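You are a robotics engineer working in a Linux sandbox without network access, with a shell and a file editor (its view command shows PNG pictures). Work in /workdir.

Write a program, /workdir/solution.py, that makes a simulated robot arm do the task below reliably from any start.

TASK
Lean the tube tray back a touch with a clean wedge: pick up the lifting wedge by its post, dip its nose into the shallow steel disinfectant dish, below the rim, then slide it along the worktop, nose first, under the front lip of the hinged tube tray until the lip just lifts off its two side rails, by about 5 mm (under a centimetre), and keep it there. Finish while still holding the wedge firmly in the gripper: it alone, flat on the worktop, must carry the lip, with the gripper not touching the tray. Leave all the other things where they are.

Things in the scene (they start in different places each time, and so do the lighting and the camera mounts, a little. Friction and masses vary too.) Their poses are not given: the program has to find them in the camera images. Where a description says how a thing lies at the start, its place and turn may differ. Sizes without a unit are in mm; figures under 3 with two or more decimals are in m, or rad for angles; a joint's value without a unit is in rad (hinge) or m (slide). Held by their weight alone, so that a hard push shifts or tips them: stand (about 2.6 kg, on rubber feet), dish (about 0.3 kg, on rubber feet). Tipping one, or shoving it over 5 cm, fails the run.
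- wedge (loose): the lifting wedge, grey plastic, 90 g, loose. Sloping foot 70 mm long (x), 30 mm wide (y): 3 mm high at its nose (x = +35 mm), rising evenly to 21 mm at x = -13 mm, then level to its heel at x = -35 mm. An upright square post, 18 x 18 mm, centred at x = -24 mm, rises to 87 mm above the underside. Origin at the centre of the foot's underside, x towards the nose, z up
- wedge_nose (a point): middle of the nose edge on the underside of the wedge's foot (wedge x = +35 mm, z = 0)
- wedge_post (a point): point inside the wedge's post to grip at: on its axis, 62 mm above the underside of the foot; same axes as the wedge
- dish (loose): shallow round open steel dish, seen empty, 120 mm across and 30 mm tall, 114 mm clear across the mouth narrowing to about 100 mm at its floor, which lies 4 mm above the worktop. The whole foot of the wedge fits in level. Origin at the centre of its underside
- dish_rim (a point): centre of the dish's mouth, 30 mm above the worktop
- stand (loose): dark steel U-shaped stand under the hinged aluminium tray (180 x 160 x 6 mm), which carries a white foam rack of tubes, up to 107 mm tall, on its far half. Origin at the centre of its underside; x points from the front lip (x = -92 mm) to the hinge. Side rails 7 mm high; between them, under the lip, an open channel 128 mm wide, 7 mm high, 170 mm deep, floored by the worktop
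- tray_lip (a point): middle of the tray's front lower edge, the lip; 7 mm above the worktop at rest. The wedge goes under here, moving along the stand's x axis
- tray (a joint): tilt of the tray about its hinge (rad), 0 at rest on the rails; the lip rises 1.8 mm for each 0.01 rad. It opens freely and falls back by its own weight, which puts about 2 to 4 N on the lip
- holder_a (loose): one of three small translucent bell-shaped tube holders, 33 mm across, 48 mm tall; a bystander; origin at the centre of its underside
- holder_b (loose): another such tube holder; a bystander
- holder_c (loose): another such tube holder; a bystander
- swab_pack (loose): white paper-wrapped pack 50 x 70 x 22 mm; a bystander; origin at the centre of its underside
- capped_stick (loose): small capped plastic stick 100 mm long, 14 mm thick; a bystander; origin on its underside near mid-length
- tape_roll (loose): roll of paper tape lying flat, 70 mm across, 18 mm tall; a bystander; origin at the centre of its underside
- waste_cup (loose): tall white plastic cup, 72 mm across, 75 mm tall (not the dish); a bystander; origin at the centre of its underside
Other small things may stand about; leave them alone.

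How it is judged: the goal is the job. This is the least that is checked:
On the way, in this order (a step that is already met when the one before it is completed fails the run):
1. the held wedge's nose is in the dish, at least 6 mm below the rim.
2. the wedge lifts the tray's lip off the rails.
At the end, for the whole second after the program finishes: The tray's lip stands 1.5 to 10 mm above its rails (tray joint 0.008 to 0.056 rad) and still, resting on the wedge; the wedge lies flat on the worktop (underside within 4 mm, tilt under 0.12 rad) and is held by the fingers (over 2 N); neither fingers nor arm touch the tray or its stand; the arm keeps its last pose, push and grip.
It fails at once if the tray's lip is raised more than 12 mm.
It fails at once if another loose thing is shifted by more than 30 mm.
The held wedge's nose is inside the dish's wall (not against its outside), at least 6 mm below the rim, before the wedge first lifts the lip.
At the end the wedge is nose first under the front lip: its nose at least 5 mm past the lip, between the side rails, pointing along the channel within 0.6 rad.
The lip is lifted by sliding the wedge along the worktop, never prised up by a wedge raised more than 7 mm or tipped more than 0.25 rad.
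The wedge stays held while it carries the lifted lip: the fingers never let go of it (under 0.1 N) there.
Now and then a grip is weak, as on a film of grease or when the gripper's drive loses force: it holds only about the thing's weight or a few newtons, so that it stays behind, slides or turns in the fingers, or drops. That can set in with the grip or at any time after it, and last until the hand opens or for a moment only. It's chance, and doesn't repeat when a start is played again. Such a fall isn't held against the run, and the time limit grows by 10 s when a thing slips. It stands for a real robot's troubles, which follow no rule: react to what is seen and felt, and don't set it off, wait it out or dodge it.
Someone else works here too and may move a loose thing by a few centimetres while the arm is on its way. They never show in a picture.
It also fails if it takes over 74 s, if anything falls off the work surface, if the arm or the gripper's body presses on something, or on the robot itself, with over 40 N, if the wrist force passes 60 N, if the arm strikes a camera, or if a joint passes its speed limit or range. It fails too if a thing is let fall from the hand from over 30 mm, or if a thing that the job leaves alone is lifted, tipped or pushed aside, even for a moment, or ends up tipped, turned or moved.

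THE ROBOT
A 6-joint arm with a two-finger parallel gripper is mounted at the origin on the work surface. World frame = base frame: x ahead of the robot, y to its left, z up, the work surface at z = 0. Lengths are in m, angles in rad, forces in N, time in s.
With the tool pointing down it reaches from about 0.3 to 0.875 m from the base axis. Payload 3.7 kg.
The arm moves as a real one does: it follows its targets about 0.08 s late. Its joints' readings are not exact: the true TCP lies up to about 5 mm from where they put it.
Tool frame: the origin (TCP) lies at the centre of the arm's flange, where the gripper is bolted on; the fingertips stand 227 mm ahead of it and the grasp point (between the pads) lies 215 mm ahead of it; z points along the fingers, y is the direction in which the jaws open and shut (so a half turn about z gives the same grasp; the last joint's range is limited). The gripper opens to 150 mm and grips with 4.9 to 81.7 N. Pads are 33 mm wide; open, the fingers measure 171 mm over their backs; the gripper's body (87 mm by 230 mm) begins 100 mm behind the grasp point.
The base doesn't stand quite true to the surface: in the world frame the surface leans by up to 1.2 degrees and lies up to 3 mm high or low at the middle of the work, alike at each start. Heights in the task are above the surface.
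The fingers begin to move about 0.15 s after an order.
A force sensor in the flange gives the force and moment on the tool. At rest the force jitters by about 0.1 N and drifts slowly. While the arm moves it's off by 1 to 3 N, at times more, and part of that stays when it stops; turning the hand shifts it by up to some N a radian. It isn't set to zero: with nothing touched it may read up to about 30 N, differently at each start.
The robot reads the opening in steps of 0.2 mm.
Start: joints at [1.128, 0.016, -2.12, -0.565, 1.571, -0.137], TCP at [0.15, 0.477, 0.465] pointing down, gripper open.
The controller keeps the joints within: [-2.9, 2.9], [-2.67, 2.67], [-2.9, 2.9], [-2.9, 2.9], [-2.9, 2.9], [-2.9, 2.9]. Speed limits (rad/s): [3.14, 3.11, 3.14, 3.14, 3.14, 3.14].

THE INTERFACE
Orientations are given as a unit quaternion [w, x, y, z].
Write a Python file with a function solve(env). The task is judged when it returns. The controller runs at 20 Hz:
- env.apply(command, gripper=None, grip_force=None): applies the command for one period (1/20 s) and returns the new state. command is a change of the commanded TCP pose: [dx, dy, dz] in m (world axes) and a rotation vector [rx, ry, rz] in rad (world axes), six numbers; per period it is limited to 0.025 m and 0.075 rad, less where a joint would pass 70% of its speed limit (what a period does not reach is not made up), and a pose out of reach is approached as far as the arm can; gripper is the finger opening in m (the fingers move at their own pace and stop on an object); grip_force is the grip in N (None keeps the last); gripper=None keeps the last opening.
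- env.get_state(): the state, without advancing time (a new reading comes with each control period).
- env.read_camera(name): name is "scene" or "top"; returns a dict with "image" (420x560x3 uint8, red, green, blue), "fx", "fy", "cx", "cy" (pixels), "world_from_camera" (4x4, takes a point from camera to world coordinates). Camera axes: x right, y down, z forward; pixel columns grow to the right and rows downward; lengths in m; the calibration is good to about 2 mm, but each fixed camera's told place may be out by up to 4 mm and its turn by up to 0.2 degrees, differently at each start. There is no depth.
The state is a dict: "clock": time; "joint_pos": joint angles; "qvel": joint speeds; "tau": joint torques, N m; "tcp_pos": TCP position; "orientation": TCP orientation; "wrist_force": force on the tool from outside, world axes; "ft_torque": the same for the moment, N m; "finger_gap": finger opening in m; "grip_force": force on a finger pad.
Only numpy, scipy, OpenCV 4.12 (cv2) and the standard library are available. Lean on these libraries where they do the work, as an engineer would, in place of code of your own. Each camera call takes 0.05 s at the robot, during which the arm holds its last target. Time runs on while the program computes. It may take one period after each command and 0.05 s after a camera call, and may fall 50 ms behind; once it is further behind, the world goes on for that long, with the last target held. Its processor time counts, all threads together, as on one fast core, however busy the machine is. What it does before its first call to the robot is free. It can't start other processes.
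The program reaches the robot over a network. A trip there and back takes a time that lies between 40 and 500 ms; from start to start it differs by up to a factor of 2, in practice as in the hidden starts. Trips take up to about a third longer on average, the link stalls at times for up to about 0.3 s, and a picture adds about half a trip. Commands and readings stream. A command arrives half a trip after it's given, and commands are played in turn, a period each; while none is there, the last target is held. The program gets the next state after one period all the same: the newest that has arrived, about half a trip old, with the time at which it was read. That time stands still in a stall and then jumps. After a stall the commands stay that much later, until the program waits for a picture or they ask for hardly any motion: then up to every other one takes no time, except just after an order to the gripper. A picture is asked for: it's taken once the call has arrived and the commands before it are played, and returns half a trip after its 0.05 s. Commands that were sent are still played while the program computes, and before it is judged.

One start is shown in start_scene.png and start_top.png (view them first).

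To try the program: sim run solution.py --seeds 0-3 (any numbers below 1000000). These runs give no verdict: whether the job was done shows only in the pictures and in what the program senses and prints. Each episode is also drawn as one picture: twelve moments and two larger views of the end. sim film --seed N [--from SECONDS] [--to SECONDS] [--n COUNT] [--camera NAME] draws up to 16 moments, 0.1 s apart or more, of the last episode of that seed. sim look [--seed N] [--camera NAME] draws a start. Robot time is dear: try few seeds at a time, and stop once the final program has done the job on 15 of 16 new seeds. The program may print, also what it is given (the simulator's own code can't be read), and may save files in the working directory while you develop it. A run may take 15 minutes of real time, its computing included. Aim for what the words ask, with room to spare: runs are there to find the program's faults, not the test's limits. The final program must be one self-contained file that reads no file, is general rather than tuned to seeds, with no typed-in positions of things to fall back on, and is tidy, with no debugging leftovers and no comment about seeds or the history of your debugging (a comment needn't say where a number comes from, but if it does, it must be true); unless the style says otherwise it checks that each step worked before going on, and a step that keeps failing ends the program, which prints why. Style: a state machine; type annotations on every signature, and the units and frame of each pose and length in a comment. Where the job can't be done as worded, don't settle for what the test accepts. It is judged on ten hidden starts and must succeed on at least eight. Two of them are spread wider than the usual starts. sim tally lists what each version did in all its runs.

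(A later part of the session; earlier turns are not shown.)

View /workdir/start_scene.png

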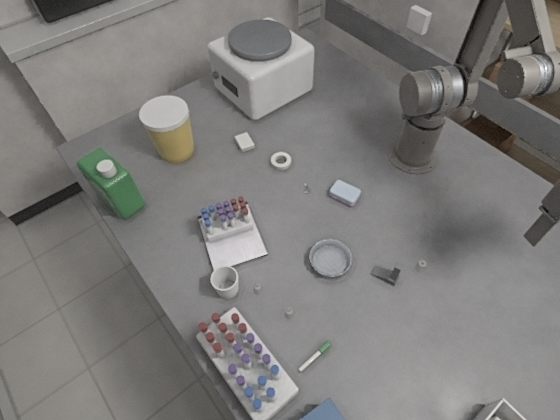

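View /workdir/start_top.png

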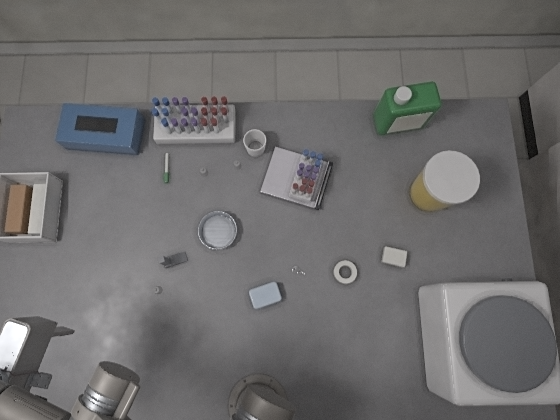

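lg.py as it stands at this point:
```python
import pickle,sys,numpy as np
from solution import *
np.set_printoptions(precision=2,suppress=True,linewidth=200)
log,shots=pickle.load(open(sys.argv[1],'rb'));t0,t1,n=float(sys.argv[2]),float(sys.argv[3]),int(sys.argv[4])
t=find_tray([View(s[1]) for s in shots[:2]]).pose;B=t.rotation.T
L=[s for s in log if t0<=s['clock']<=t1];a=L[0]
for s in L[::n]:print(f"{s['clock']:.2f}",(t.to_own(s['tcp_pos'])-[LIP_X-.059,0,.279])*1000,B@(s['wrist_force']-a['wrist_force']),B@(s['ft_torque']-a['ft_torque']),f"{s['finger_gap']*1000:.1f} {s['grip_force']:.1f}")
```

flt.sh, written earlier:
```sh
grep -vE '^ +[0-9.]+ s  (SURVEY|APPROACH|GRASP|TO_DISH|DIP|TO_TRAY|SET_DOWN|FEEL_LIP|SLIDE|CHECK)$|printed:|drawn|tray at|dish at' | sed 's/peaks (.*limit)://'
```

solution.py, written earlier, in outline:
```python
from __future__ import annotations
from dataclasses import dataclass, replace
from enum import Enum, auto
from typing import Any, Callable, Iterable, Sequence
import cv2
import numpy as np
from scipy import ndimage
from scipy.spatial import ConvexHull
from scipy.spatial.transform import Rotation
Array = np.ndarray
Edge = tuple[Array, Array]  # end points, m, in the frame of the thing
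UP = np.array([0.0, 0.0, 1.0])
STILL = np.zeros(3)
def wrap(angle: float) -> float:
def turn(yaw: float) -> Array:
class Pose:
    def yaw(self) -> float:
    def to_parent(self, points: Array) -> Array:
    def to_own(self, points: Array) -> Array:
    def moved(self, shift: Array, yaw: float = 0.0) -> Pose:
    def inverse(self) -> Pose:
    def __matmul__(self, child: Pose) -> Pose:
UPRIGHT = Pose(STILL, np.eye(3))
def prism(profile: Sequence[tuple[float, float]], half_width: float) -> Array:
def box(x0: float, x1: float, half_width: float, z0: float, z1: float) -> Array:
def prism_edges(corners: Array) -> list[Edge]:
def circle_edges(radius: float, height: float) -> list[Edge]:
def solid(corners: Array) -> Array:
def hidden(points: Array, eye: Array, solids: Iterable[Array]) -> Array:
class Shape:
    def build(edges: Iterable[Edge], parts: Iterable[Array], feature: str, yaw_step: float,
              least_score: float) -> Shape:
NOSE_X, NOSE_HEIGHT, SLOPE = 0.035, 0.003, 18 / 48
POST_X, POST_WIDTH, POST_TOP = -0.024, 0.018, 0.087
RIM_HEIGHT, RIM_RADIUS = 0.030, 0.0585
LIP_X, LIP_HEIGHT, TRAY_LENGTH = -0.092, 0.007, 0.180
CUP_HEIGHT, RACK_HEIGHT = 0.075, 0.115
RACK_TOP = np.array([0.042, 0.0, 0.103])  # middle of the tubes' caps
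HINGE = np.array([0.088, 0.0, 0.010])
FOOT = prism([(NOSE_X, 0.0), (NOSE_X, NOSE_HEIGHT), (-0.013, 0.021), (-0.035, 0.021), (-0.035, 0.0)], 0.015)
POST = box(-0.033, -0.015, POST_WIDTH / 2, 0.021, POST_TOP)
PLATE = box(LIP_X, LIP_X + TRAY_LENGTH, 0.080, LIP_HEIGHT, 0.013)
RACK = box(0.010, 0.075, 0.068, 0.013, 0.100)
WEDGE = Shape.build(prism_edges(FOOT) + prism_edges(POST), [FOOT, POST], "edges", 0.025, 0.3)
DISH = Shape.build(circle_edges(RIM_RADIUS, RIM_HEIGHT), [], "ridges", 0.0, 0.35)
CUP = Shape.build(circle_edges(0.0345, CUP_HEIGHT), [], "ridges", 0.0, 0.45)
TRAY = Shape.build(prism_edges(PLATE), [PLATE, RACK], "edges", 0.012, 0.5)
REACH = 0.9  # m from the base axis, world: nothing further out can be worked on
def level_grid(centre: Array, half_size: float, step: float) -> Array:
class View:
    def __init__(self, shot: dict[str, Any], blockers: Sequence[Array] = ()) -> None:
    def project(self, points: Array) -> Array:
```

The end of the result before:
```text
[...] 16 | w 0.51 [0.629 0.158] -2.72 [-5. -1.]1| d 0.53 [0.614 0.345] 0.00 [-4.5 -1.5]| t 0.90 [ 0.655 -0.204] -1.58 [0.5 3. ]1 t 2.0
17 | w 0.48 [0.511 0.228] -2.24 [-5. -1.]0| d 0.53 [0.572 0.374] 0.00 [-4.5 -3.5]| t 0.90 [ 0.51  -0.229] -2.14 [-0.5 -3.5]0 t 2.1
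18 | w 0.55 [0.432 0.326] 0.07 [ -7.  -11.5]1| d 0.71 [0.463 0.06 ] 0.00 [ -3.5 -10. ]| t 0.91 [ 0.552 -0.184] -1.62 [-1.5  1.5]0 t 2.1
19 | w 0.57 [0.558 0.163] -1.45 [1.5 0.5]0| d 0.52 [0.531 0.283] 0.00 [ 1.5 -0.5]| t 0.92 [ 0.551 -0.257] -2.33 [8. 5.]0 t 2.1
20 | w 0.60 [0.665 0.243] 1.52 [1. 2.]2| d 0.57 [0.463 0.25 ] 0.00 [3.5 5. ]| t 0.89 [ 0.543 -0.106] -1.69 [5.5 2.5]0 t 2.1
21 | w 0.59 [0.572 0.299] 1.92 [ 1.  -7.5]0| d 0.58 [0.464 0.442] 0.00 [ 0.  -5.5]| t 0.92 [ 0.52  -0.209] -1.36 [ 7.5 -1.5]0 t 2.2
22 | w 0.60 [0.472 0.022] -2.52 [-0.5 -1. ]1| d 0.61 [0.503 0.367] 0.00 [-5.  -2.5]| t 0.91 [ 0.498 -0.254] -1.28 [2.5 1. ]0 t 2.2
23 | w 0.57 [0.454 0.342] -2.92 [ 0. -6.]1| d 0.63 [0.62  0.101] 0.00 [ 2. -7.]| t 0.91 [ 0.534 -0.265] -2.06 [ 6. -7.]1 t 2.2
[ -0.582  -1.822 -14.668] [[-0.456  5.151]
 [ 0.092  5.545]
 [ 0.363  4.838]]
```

```bash
cd /workdir; sim run exp.py --seeds 8,24-30 | tee last.txt | sh flt.sh
```

```text
seed 8: ran (44.17 s, 2.66 s of it while the program computed)
   {'wrist_N': 14.97, 'joint_speed': 0.23}; upsets: ['wedge was moved 16 mm at 5.0 s']
      0.0 s  wedge at [0.573 0.154] m, match 0.45
      5.4 s  seen again 17 mm and -0.03 rad off, match 0.56
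      6.5 s  seen again 0 mm and 0.00 rad off, match 0.59
     13.6 s  seen again 1 mm and 0.00 rad off, match 0.64
     23.3 s  seen again 0 mm and -0.01 rad off, match 0.84
     30.8 s  worktop felt +7.1 mm from its last height
     35.5 s  lip felt -1.9 mm from where it was seen
     39.0 s  lip load 0.80 N m, grip 30 N, lip seen 6.9 mm up
     42.6 s  lip load -0.89 N m, grip 30 N, lip seen 5.4 mm up
    Done: the wedge carries the tray's lip.
    data/r_4576798123284.pkl
seed 24: ran (38.07 s, 2.56 s of it while the program computed)
   {'wrist_N': 9.64, 'joint_speed': 0.28}; upsets: ['wedge was moved 35 mm at 4.2 s']
      0.0 s  wedge at [0.508 0.281] m, match 0.58
      4.9 s  seen again 37 mm and 0.03 rad off, match 0.73
      5.7 s  seen again 2 mm and 0.00 rad off, match 0.64
     12.7 s  seen again 0 mm and 0.00 rad off, match 0.60
     20.5 s  seen again 1 mm and 0.01 rad off, match 0.87
     28.1 s  worktop felt +3.6 mm from its last height
     33.2 s  lip felt +2.3 mm from where it was seen
     36.6 s  lip load 0.76 N m, grip 30 N, lip seen 4.9 mm up
    Done: the wedge carries the tray's lip.
    data/r_4573508608445.pkl
seed 25: ran (42.98 s, 2.24 s of it while the program computed)
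   {'wrist_N': 12.21, 'joint_speed': 0.34}
      0.0 s  wedge at [0.485 0.251] m, match 0.56
      6.8 s  seen again 2 mm and -0.12 rad off, match 0.64
     14.7 s  seen again 1 mm and 0.00 rad off, match 0.60
     24.4 s  seen again 1 mm and -0.04 rad off, match 0.85
     32.9 s  worktop felt +2.5 mm from its last height
     37.6 s  lip felt -4.7 mm from where it was seen
     41.4 s  lip load 0.96 N m, grip 30 N, lip seen 5.2 mm up
    Done: the wedge carries the tray's lip.
    data/r_4577417232544.pkl
seed 26: ran (44.42 s, 2.29 s of it while the program computed)
   {'wrist_N': 20.74, 'joint_speed': 0.23}
      0.0 s  wedge at [0.63  0.211] m, match 0.50
      5.2 s  seen again 1 mm and 0.00 rad off, match 0.54
     10.2 s  poor grip: gap 18 mm, 3 N
     10.2 s  REGRIP
     15.0 s  seen again 1 mm and 0.00 rad off, match 0.66
     26.4 s  seen again 1 mm and 0.00 rad off, match 0.86
     34.1 s  worktop felt +7.7 mm from its last height
     39.4 s  lip felt +2.4 mm from where it was seen
     42.9 s  lip load 1.01 N m, grip 30 N, lip seen 5.2 mm up
    Done: the wedge carries the tray's lip.
    data/r_4579012445515.pkl
seed 27: ran (60.97 s, 6.51 s of it while the program computed)
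   {'wrist_N': 2.27, 'joint_speed': 0.36}; upsets: ['wedge was moved 32 mm at 4.3 s']
      0.0 s  wedge at [0.424 0.291] m, match 0.56
      6.0 s  seen again 34 mm and -0.05 rad off, match 0.62
      7.0 s  seen again 3 mm and 0.02 rad off, match 0.58
     14.1 s  seen again 1 mm and 0.00 rad off, match 0.73
     17.8 s  touch in the dish 34 mm above the worktop
     19.4 s  seen again 0 mm and 0.00 rad off, match 0.58
     23.3 s  REGRIP
     25.4 s  poor grip: gap 1 mm, 0 N
     25.4 s  RETREAT
     28.9 s  wedge at [0.575 0.283] m, match 0.32
     35.6 s  seen again 2 mm and 0.05 rad off, match 0.39
     39.9 s  poor grip: gap 1 mm, 0 N
     39.9 s  RETREAT
     43.6 s  wedge at [0.592 0.312] m, match 0.32
     49.0 s  seen again 35 mm and 0.05 rad off, match 0.76
     49.9 s  seen again 1 mm and 0.00 rad off, match 0.31
     54.2 s  poor grip: gap 1 mm, 0 N
     54.2 s  RETREAT
     57.8 s  wedge at [0.595 0.297] m, match 0.32
    Stopped: step APPROACH keeps failing.
    data/r_4632589716834.pkl
seed 28: ran (41.58 s, 2.67 s of it while the program computed)
   {'wrist_N': 8.08, 'joint_speed': 0.29}
      0.0 s  wedge at [0.419 0.418] m, match 0.51
      5.8 s  seen again 1 mm and -0.02 rad off, match 0.53
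     13.2 s  seen again 1 mm and 0.00 rad off, match 0.64
     22.5 s  seen again 1 mm and 0.00 rad off, match 0.84
     31.5 s  worktop felt +4.4 mm from its last height
     36.4 s  lip felt +1.2 mm from where it was seen
     40.1 s  lip load 0.88 N m, grip 30 N, lip seen 4.9 mm up
    Done: the wedge carries the tray's lip.
    data/r_4611251813620.pkl
seed 29: ran (37.69 s, 2.43 s of it while the program computed)
   {'wrist_N': 9.32, 'joint_speed': 0.25}
      0.0 s  wedge at [0.358 0.344] m, match 0.56
      4.9 s  seen again 1 mm and -0.02 rad off, match 0.54
     11.9 s  seen again 15 mm and 0.00 rad off, match 0.43
     12.8 s  seen again 1 mm and 0.00 rad off, match 0.57
     20.7 s  seen again 2 mm and 0.00 rad off, match 0.94
     28.0 s  worktop felt +5.9 mm from its last height
     32.8 s  lip felt +0.5 mm from where it was seen
     36.3 s  lip load 0.98 N m, grip 30 N, lip seen 5.2 mm up
    Done: the wedge carries the tray's lip.
    data/r_4609386029292.pkl
seed 30: ran (41.09 s, 2.54 s of it while the program computed)
   {'wrist_N': 11.72, 'joint_speed': 0.23}
      0.0 s  wedge at [0.543 0.161] m, match 0.52
      5.8 s  seen again 1 mm and 0.00 rad off, match 0.51
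     13.4 s  seen again 1 mm and 0.00 rad off, match 0.76
     23.8 s  seen again 2 mm and -0.01 rad off, match 0.84
     31.4 s  worktop felt +4.2 mm from its last height
     35.8 s  lip felt -3.9 mm from where it was seen
     39.6 s  lip load 1.03 N m, grip 30 N, lip seen 4.4 mm up
    Done: the wedge carries the tray's lip.
    data/r_4612847264034.pkl
8 run
```

```bash
cd /workdir; python3 lg.py data/r_4632589716834.pkl 10 25.5 5 | cut -c1-110; cat > sh.py <<'E'
from solution import *
import pickle,sys
T=[]
for a in sys.argv[1:]:
    f,idx,x,y=a.split(':');log,shots=pickle.load(open(f,'rb'));P=np.array([float(x),float(y),.03])
    for i in map(int,idx.split(',')):
        v=View(shots[i][1]);T.append(cv2.resize(cv2.getRectSubPix(v.image,(110,110),tuple(v.project(P).round()+.5))[...,::-1],None,fx=4,fy=4,interpolation=cv2.INTER_CUBIC))
T+=[T[0]*0]*(-len(T)%4);cv2.imwrite('z.png',np.vstack([np.hstack(T[i:i+4]) for i in range(0,len(T),4)]))
E
grep -A6 -E "^seed (27|29)" last.txt | grep "dish at"
```

```text
10.02 [-170.69 -339.24    6.91] [0. 0. 0.] [0. 0. 0.] 64.1 0.0
10.26 [-170.66 -339.26    0.76] [ 0.77 -0.04  0.34] [-0.01 -0.02 -0.02] 64.1 0.0
10.50 [-170.65 -339.28    0.24] [ 0.54 -0.28  0.49] [-0.01 -0.01 -0.02] 64.1 0.0
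10.76 [-170.65 -339.28    0.33] [ 0.43 -0.29  0.35] [-0.   -0.03 -0.01] 40.5 0.0
11.02 [-170.65 -339.29    0.59] [ 0.68 -0.48 -0.7 ] [-0.   -0.03 -0.02] 18.1 30.0
11.27 [-170.65 -339.29    0.61] [ 0.7  -0.18 -0.81] [ 0.01 -0.02 -0.01] 18.1 30.0
11.52 [-170.64 -339.29    0.8 ] [ 0.75 -0.76 -1.  ] [ 0.   -0.03 -0.02] 18.1 30.0
11.76 [-170.43 -339.5     9.44] [ 0.83  0.05 -1.56] [ 0.01 -0.04 -0.04] 18.1 30.0
12.00 [-170.58 -339.36   38.91] [-0.57  0.22 -1.39] [ 0.04 -0.   -0.02] 18.1 30.0
12.25 [-170.61 -339.33   65.11] [ 0.66 -0.49  0.01] [-0.   -0.03 -0.02] 18.1 30.0
12.51 [-170.95 -338.75   66.99] [ 0.63 -0.73 -0.74] [-0.04 -0.05 -0.  ] 18.1 30.0
12.77 [-176.93 -316.56   66.77] [-0.16  0.38 -1.14] [-0.01 -0.01 -0.01] 18.1 30.0
13.02 [-185.17 -283.78   66.62] [1.6  0.24 0.12] [ 0.04 -0.04 -0.01] 18.1 30.0
13.27 [-193.41 -251.34   66.58] [ 0.71  1.63 -0.87] [ 0.04 -0.03 -0.02] 18.1 30.0
13.52 [-200.01 -225.18   66.66] [ 0.87  1.9  -0.39] [ 0.07 -0.01  0.01] 18.1 30.0
13.77 [-206.87 -198.69   66.74] [ 1.13  1.74 -1.03] [ 0.09 -0.03 -0.  ] 18.1 30.0
14.02 [-211.93 -177.99   66.37] [ 1.69  3.46 -1.15] [ 0.17 -0.03 -0.01] 18.1 30.0
14.54 [-211.77 -177.18   66.19] [ 1.56  2.68 -0.91] [ 0.11 -0.04 -0.01] 18.1 30.0
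14.78 [-211.88 -177.01   66.47] [ 0.84  2.21 -0.99] [ 0.08 -0.02 -0.01] 18.1 30.0
15.04 [-212.09 -176.74   65.77] [1.34 2.14 0.38] [ 0.11 -0.02 -0.  ] 18.1 30.0
15.29 [-211.77 -177.16   46.3 ] [ 1.3   2.18 -1.41] [ 0.06 -0.07 -0.01] 18.1 30.0
15.54 [-211.85 -177.05   45.25] [ 2.04  1.92 -1.4 ] [ 0.07 -0.06 -0.01] 18.1 30.0
15.79 [-211.82 -177.1    45.95] [ 2.    1.94 -0.89] [ 0.07 -0.06 -0.03] 18.1 30.0
16.03 [-212.05 -176.8    45.87] [ 1.99  2.12 -0.86] [ 0.07 -0.06 -0.  ] 18.1 30.0
16.29 [-211.95 -176.93   43.5 ] [ 2.48  2.09 -0.58] [ 0.07 -0.06  0.01] 18.1 30.0
16.54 [-212.01 -177.09   40.8 ] [ 1.99  1.45 -0.61] [ 0.06 -0.05  0.  ] 18.1 30.0
16.79 [-212.03 -177.1    38.87] [ 1.78  1.74 -0.13] [ 0.08 -0.04 -0.  ] 18.1 30.0
17.02 [-212.02 -177.12   36.49] [ 1.48  2.48 -0.73] [ 0.11 -0.03 -0.  ] 18.1 30.0
17.29 [-212.02 -177.12   33.76] [1.21 2.1  0.64] [ 0.08 -0.01 -0.02] 18.1 30.0
17.54 [-211.84 -177.36   34.05] [ 1.66  2.38 -0.02] [ 0.09 -0.05 -0.  ] 18.1 30.0
17.79 [-211.96 -177.19   35.02] [ 1.92  1.97 -0.85] [ 0.08 -0.05 -0.02] 18.1 30.0
18.05 [-212.01 -177.13   35.4 ] [ 1.86  2.25 -1.14] [ 0.09 -0.03 -0.02] 18.1 30.0
18.29 [-212.03 -177.11   46.68] [2.   2.16 0.26] [ 0.07 -0.06 -0.  ] 18.1 30.0
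18.52 [-211.96 -177.2    62.01] [ 1.65  2.48 -0.75] [ 0.09 -0.05 -0.02] 18.1 30.0
18.78 [-210.96 -180.3    66.73] [ 0.71  2.97 -1.64] [ 0.17  0.   -0.01] 18.1 30.0
19.04 [-200.15 -213.91   65.81] [ 1.53  2.6  -0.92] [ 0.11 -0.06 -0.  ] 18.1 30.0
19.29 [-190.02 -245.92   66.16] [ 1.43  1.49 -1.03] [-0.01 -0.05 -0.01] 18.1 30.0
19.83 [-189.28 -248.65   66.94] [ 1.28  1.85 -1.35] [ 0.07 -0.06 -0.01] 18.1 30.0
20.08 [-190.01 -246.69   67.19] [ 1.9   0.96 -0.63] [-0.01 -0.08  0.01] 18.1 30.0
20.33 [-198.58 -219.76   67.1 ] [ 2.35  2.42 -0.64] [ 0.04 -0.07 -0.02] 18.1 30.0
20.58 [-209.99 -183.4    66.97] [ 1.52  2.63 -0.65] [ 0.17 -0.03 -0.01] 18.1 30.0
20.83 [-211.95 -176.85   66.3 ] [ 1.93  2.09 -0.26] [ 0.07 -0.05 -0.02] 18.1 30.0
21.06 [-211.87 -176.95   66.11] [ 2.08  1.47 -0.4 ] [ 0.04 -0.06 -0.01] 18.1 30.0
21.33 [-211.78 -177.06   50.88] [ 2.26  1.79 -0.8 ] [ 0.09 -0.04 -0.01] 18.1 30.0
21.58 [-211.8  -177.04   38.53] [ 1.13  2.31 -0.99] [ 0.07 -0.03 -0.01] 18.1 30.0
21.83 [-211.94 -177.08   38.78] [ 1.1   2.59 -1.03] [ 0.09 -0.04 -0.02] 18.1 30.0
22.07 [-212.02 -177.1    39.27] [ 1.44  2.23 -1.17] [ 0.08 -0.03  0.  ] 18.1 30.0
22.33 [-212.05 -177.06   37.94] [ 1.81  2.61 -0.47] [ 0.09 -0.04 -0.01] 18.1 30.0
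22.58 [-212.04 -177.08   36.16] [ 1.94  2.07 -0.86] [ 0.08 -0.04 -0.01] 18.1 30.0
22.83 [-212.01 -177.11   33.81] [ 1.77  1.78 -0.76] [ 0.07 -0.04 -0.02] 18.1 30.0
23.07 [-212.02 -177.11   31.89] [ 1.54  2.2  -0.92] [ 0.08 -0.04 -0.01] 18.1 30.0
23.33 [-212.   -177.13   30.33] [ 1.47  2.46 -0.35] [ 0.08 -0.01 -0.  ] 18.1 30.0
23.58 [-212.01 -177.12   30.36] [ 1.14  2.38 -0.2 ] [ 0.11  0.   -0.01] 18.1 30.0
23.83 [-212.02 -177.1    30.45] [0.83 2.61 0.4 ] [ 0.11 -0.01 -0.01] 33.6 0.0
24.07 [-212.09 -177.01   30.37] [1.28 1.96 0.91] [ 0.07 -0.01 -0.01] 34.0 0.0
24.33 [-212.   -177.13   12.85] [1.25 2.14 1.3 ] [ 0.09  0.01 -0.02] 34.0 0.0
24.58 [-211.94 -177.21   -0.34] [1.86 2.16 0.2 ] [ 0.09 -0.04 -0.01] 34.0 0.0
24.82 [-211.98 -177.16   -0.01] [1.83 2.08 0.84] [ 0.1  -0.01 -0.01] 34.0 0.0
25.07 [-211.98 -177.16    0.57] [1.42 1.96 1.22] [ 0.1 -0.  -0. ] 10.4 0.0
25.32 [-211.97 -177.16    0.66] [1.23 2.08 1.13] [ 0.11 -0.   -0.  ] 0.5 0.0
      0.0 s  dish at [0.582 0.275] m, match 0.65
      0.0 s  dish at [0.434 0.13 ] m, match 0.58
```

```bash
cd /workdir; python3 sh.py data/r_4632589716834.pkl:4,5,6,7,8,9,10,11:.582:.275 data/r_4609386029292.pkl:0,1,3,4:.434:.13; sim film --seed 27 --from 23.3 --to 25.6 --n 12
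```

View /workdir/z.png

```text
picture: /workdir/pics/part_0_27.png
```

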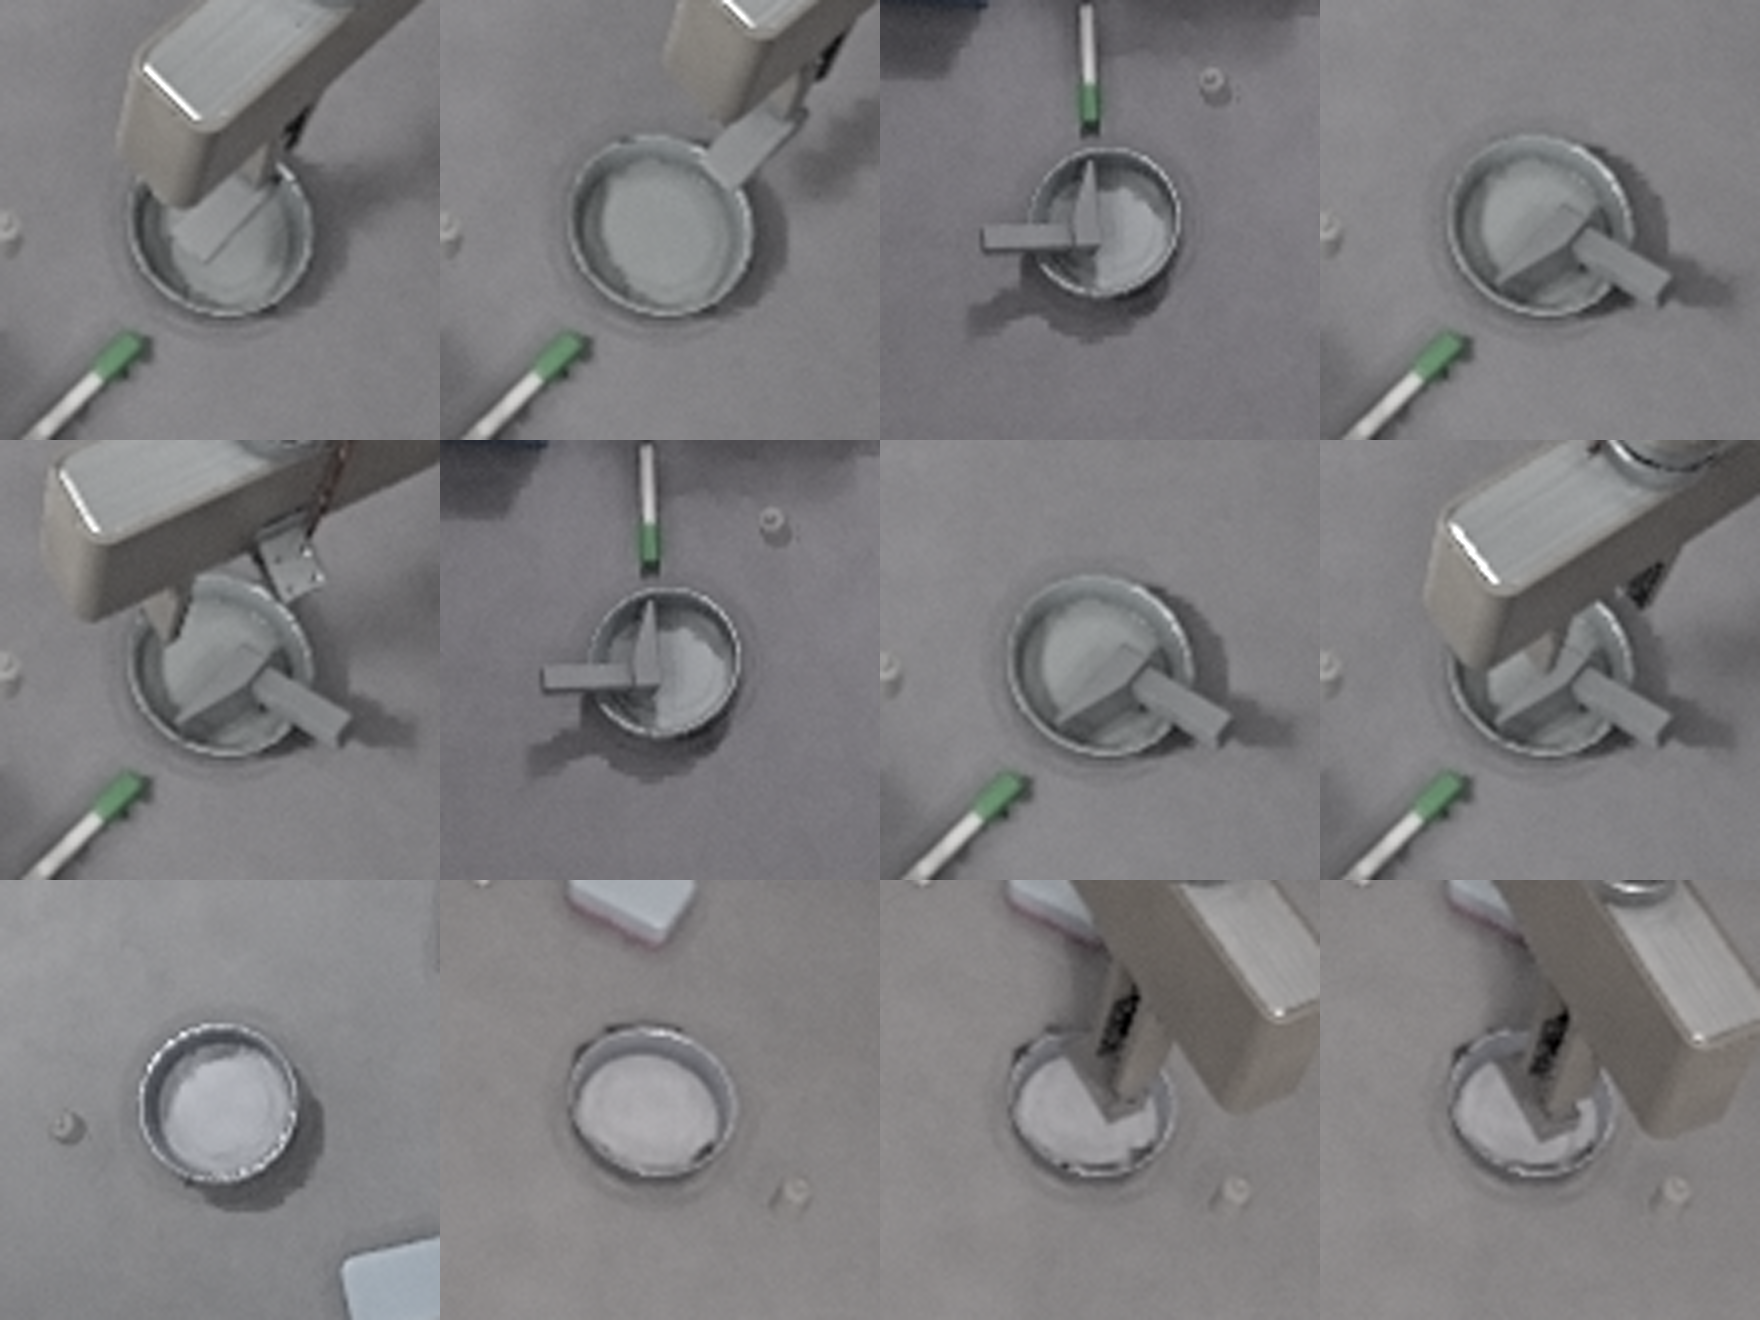

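```bash
cd /workdir; cat > t10.py <<'E'
from solution import *
import pickle,glob
from multiprocessing import Pool
def hand(st):
    r=Rotation.from_quat(np.roll(st['orientation'],-1));return Hand(st['tcp_pos']+r.apply(.215*UP),r.as_euler('ZYX')[0])
def feat(v,m):
    grey = cv2.cvtColor(v.image.astype(np.float32), cv2.COLOR_RGB2GRAY);level = cv2.GaussianBlur(np.log(grey + 20), (0, 0), 0.55)
    k,eps,g=m
    gx, gy = (cv2.Scharr(level, -1, *order, scale=1 / 32) for order in ((1, 0), (0, 1)))
    if k: level=cv2.morphologyEx(level,cv2.MORPH_TOPHAT,np.ones((k,k)))
    xx, yy, xy = (cv2.Sobel(level, -1, *order, scale=1 / 4) for order in ((2, 0), (0, 2), (1, 1)))
    v.ridges=-cv2.merge([xx-yy,2*xy])/(cv2.magnitude(xx-yy,2*xy)+eps+g*cv2.magnitude(gx,gy))[...,None]
M=[(0,.03,0),(3,.03,0),(5,.03,0),(0,.03,1),(0,.02,2),(5,.02,1),(3,.02,1)]
def f(fn):
    log,shots=pickle.load(open(fn,'rb'));V=[View(s[1]) for s in shots[:2]];d=find_round(V,DISH);old=d.poses[1]
    s=[s for s in shots[2:] if s[0]=='scene' and s[2]['finger_gap']<.02][0];v=View(s[1],hand(s[2]).blockers());o=[]
    for m in M:
        feat(v,m);G=level_grid(old.position,.07,.002);sc=v.scores(DISH,old,G);r=np.linalg.norm(G-old.position,axis=2);o.append((sc[r<.004].max(),sc[r>.009].max()))
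    return o,v.visible(DISH,old)[1]
R=Pool(4).map(f,sorted(glob.glob('data/r_*')));print(np.round([r[1] for r in R],2));R=np.array([r[0] for r in R])
for i,m in enumerate(M):print(m,np.sort(R[:,i,0])[:3].round(2),np.sort(R[:,i,1])[-3:].round(2),np.sort(R[:,i,1]/R[:,i,0])[-5:].round(2))
E
OMP_NUM_THREADS=1 python3 t10.py
```

View /workdir/pics/part_0_27.png

```text
[0.71 0.67 0.83 0.71 0.75 0.69 0.62 0.71 0.69 0.67 0.65 0.73 0.71 0.73
 0.6  0.73 0.65 0.69 0.67 0.65]
(0, 0.03, 0) [0.33 0.46 0.48] [0.39 0.46 0.49] [0.63 0.76 0.8  0.86 1.48]
(3, 0.03, 0) [0.22 0.26 0.26] [0.13 0.14 0.16] [0.45 0.48 0.5  0.5  0.58]
(5, 0.03, 0) [0.24 0.29 0.3 ] [0.16 0.19 0.21] [0.46 0.46 0.5  0.66 0.66]
(0, 0.03, 1) [0.26 0.33 0.33] [0.26 0.28 0.33] [0.58 0.67 0.67 0.78 1.3 ]
(0, 0.02, 2) [0.23 0.27 0.28] [0.22 0.22 0.27] [0.56 0.58 0.72 0.84 1.21]
(5, 0.02, 1) [0.19 0.21 0.21] [0.13 0.14 0.14] [0.51 0.51 0.64 0.67 0.71]
(3, 0.02, 1) [0.18 0.19 0.19] [0.12 0.12 0.12] [0.51 0.52 0.54 0.55 0.68]
```

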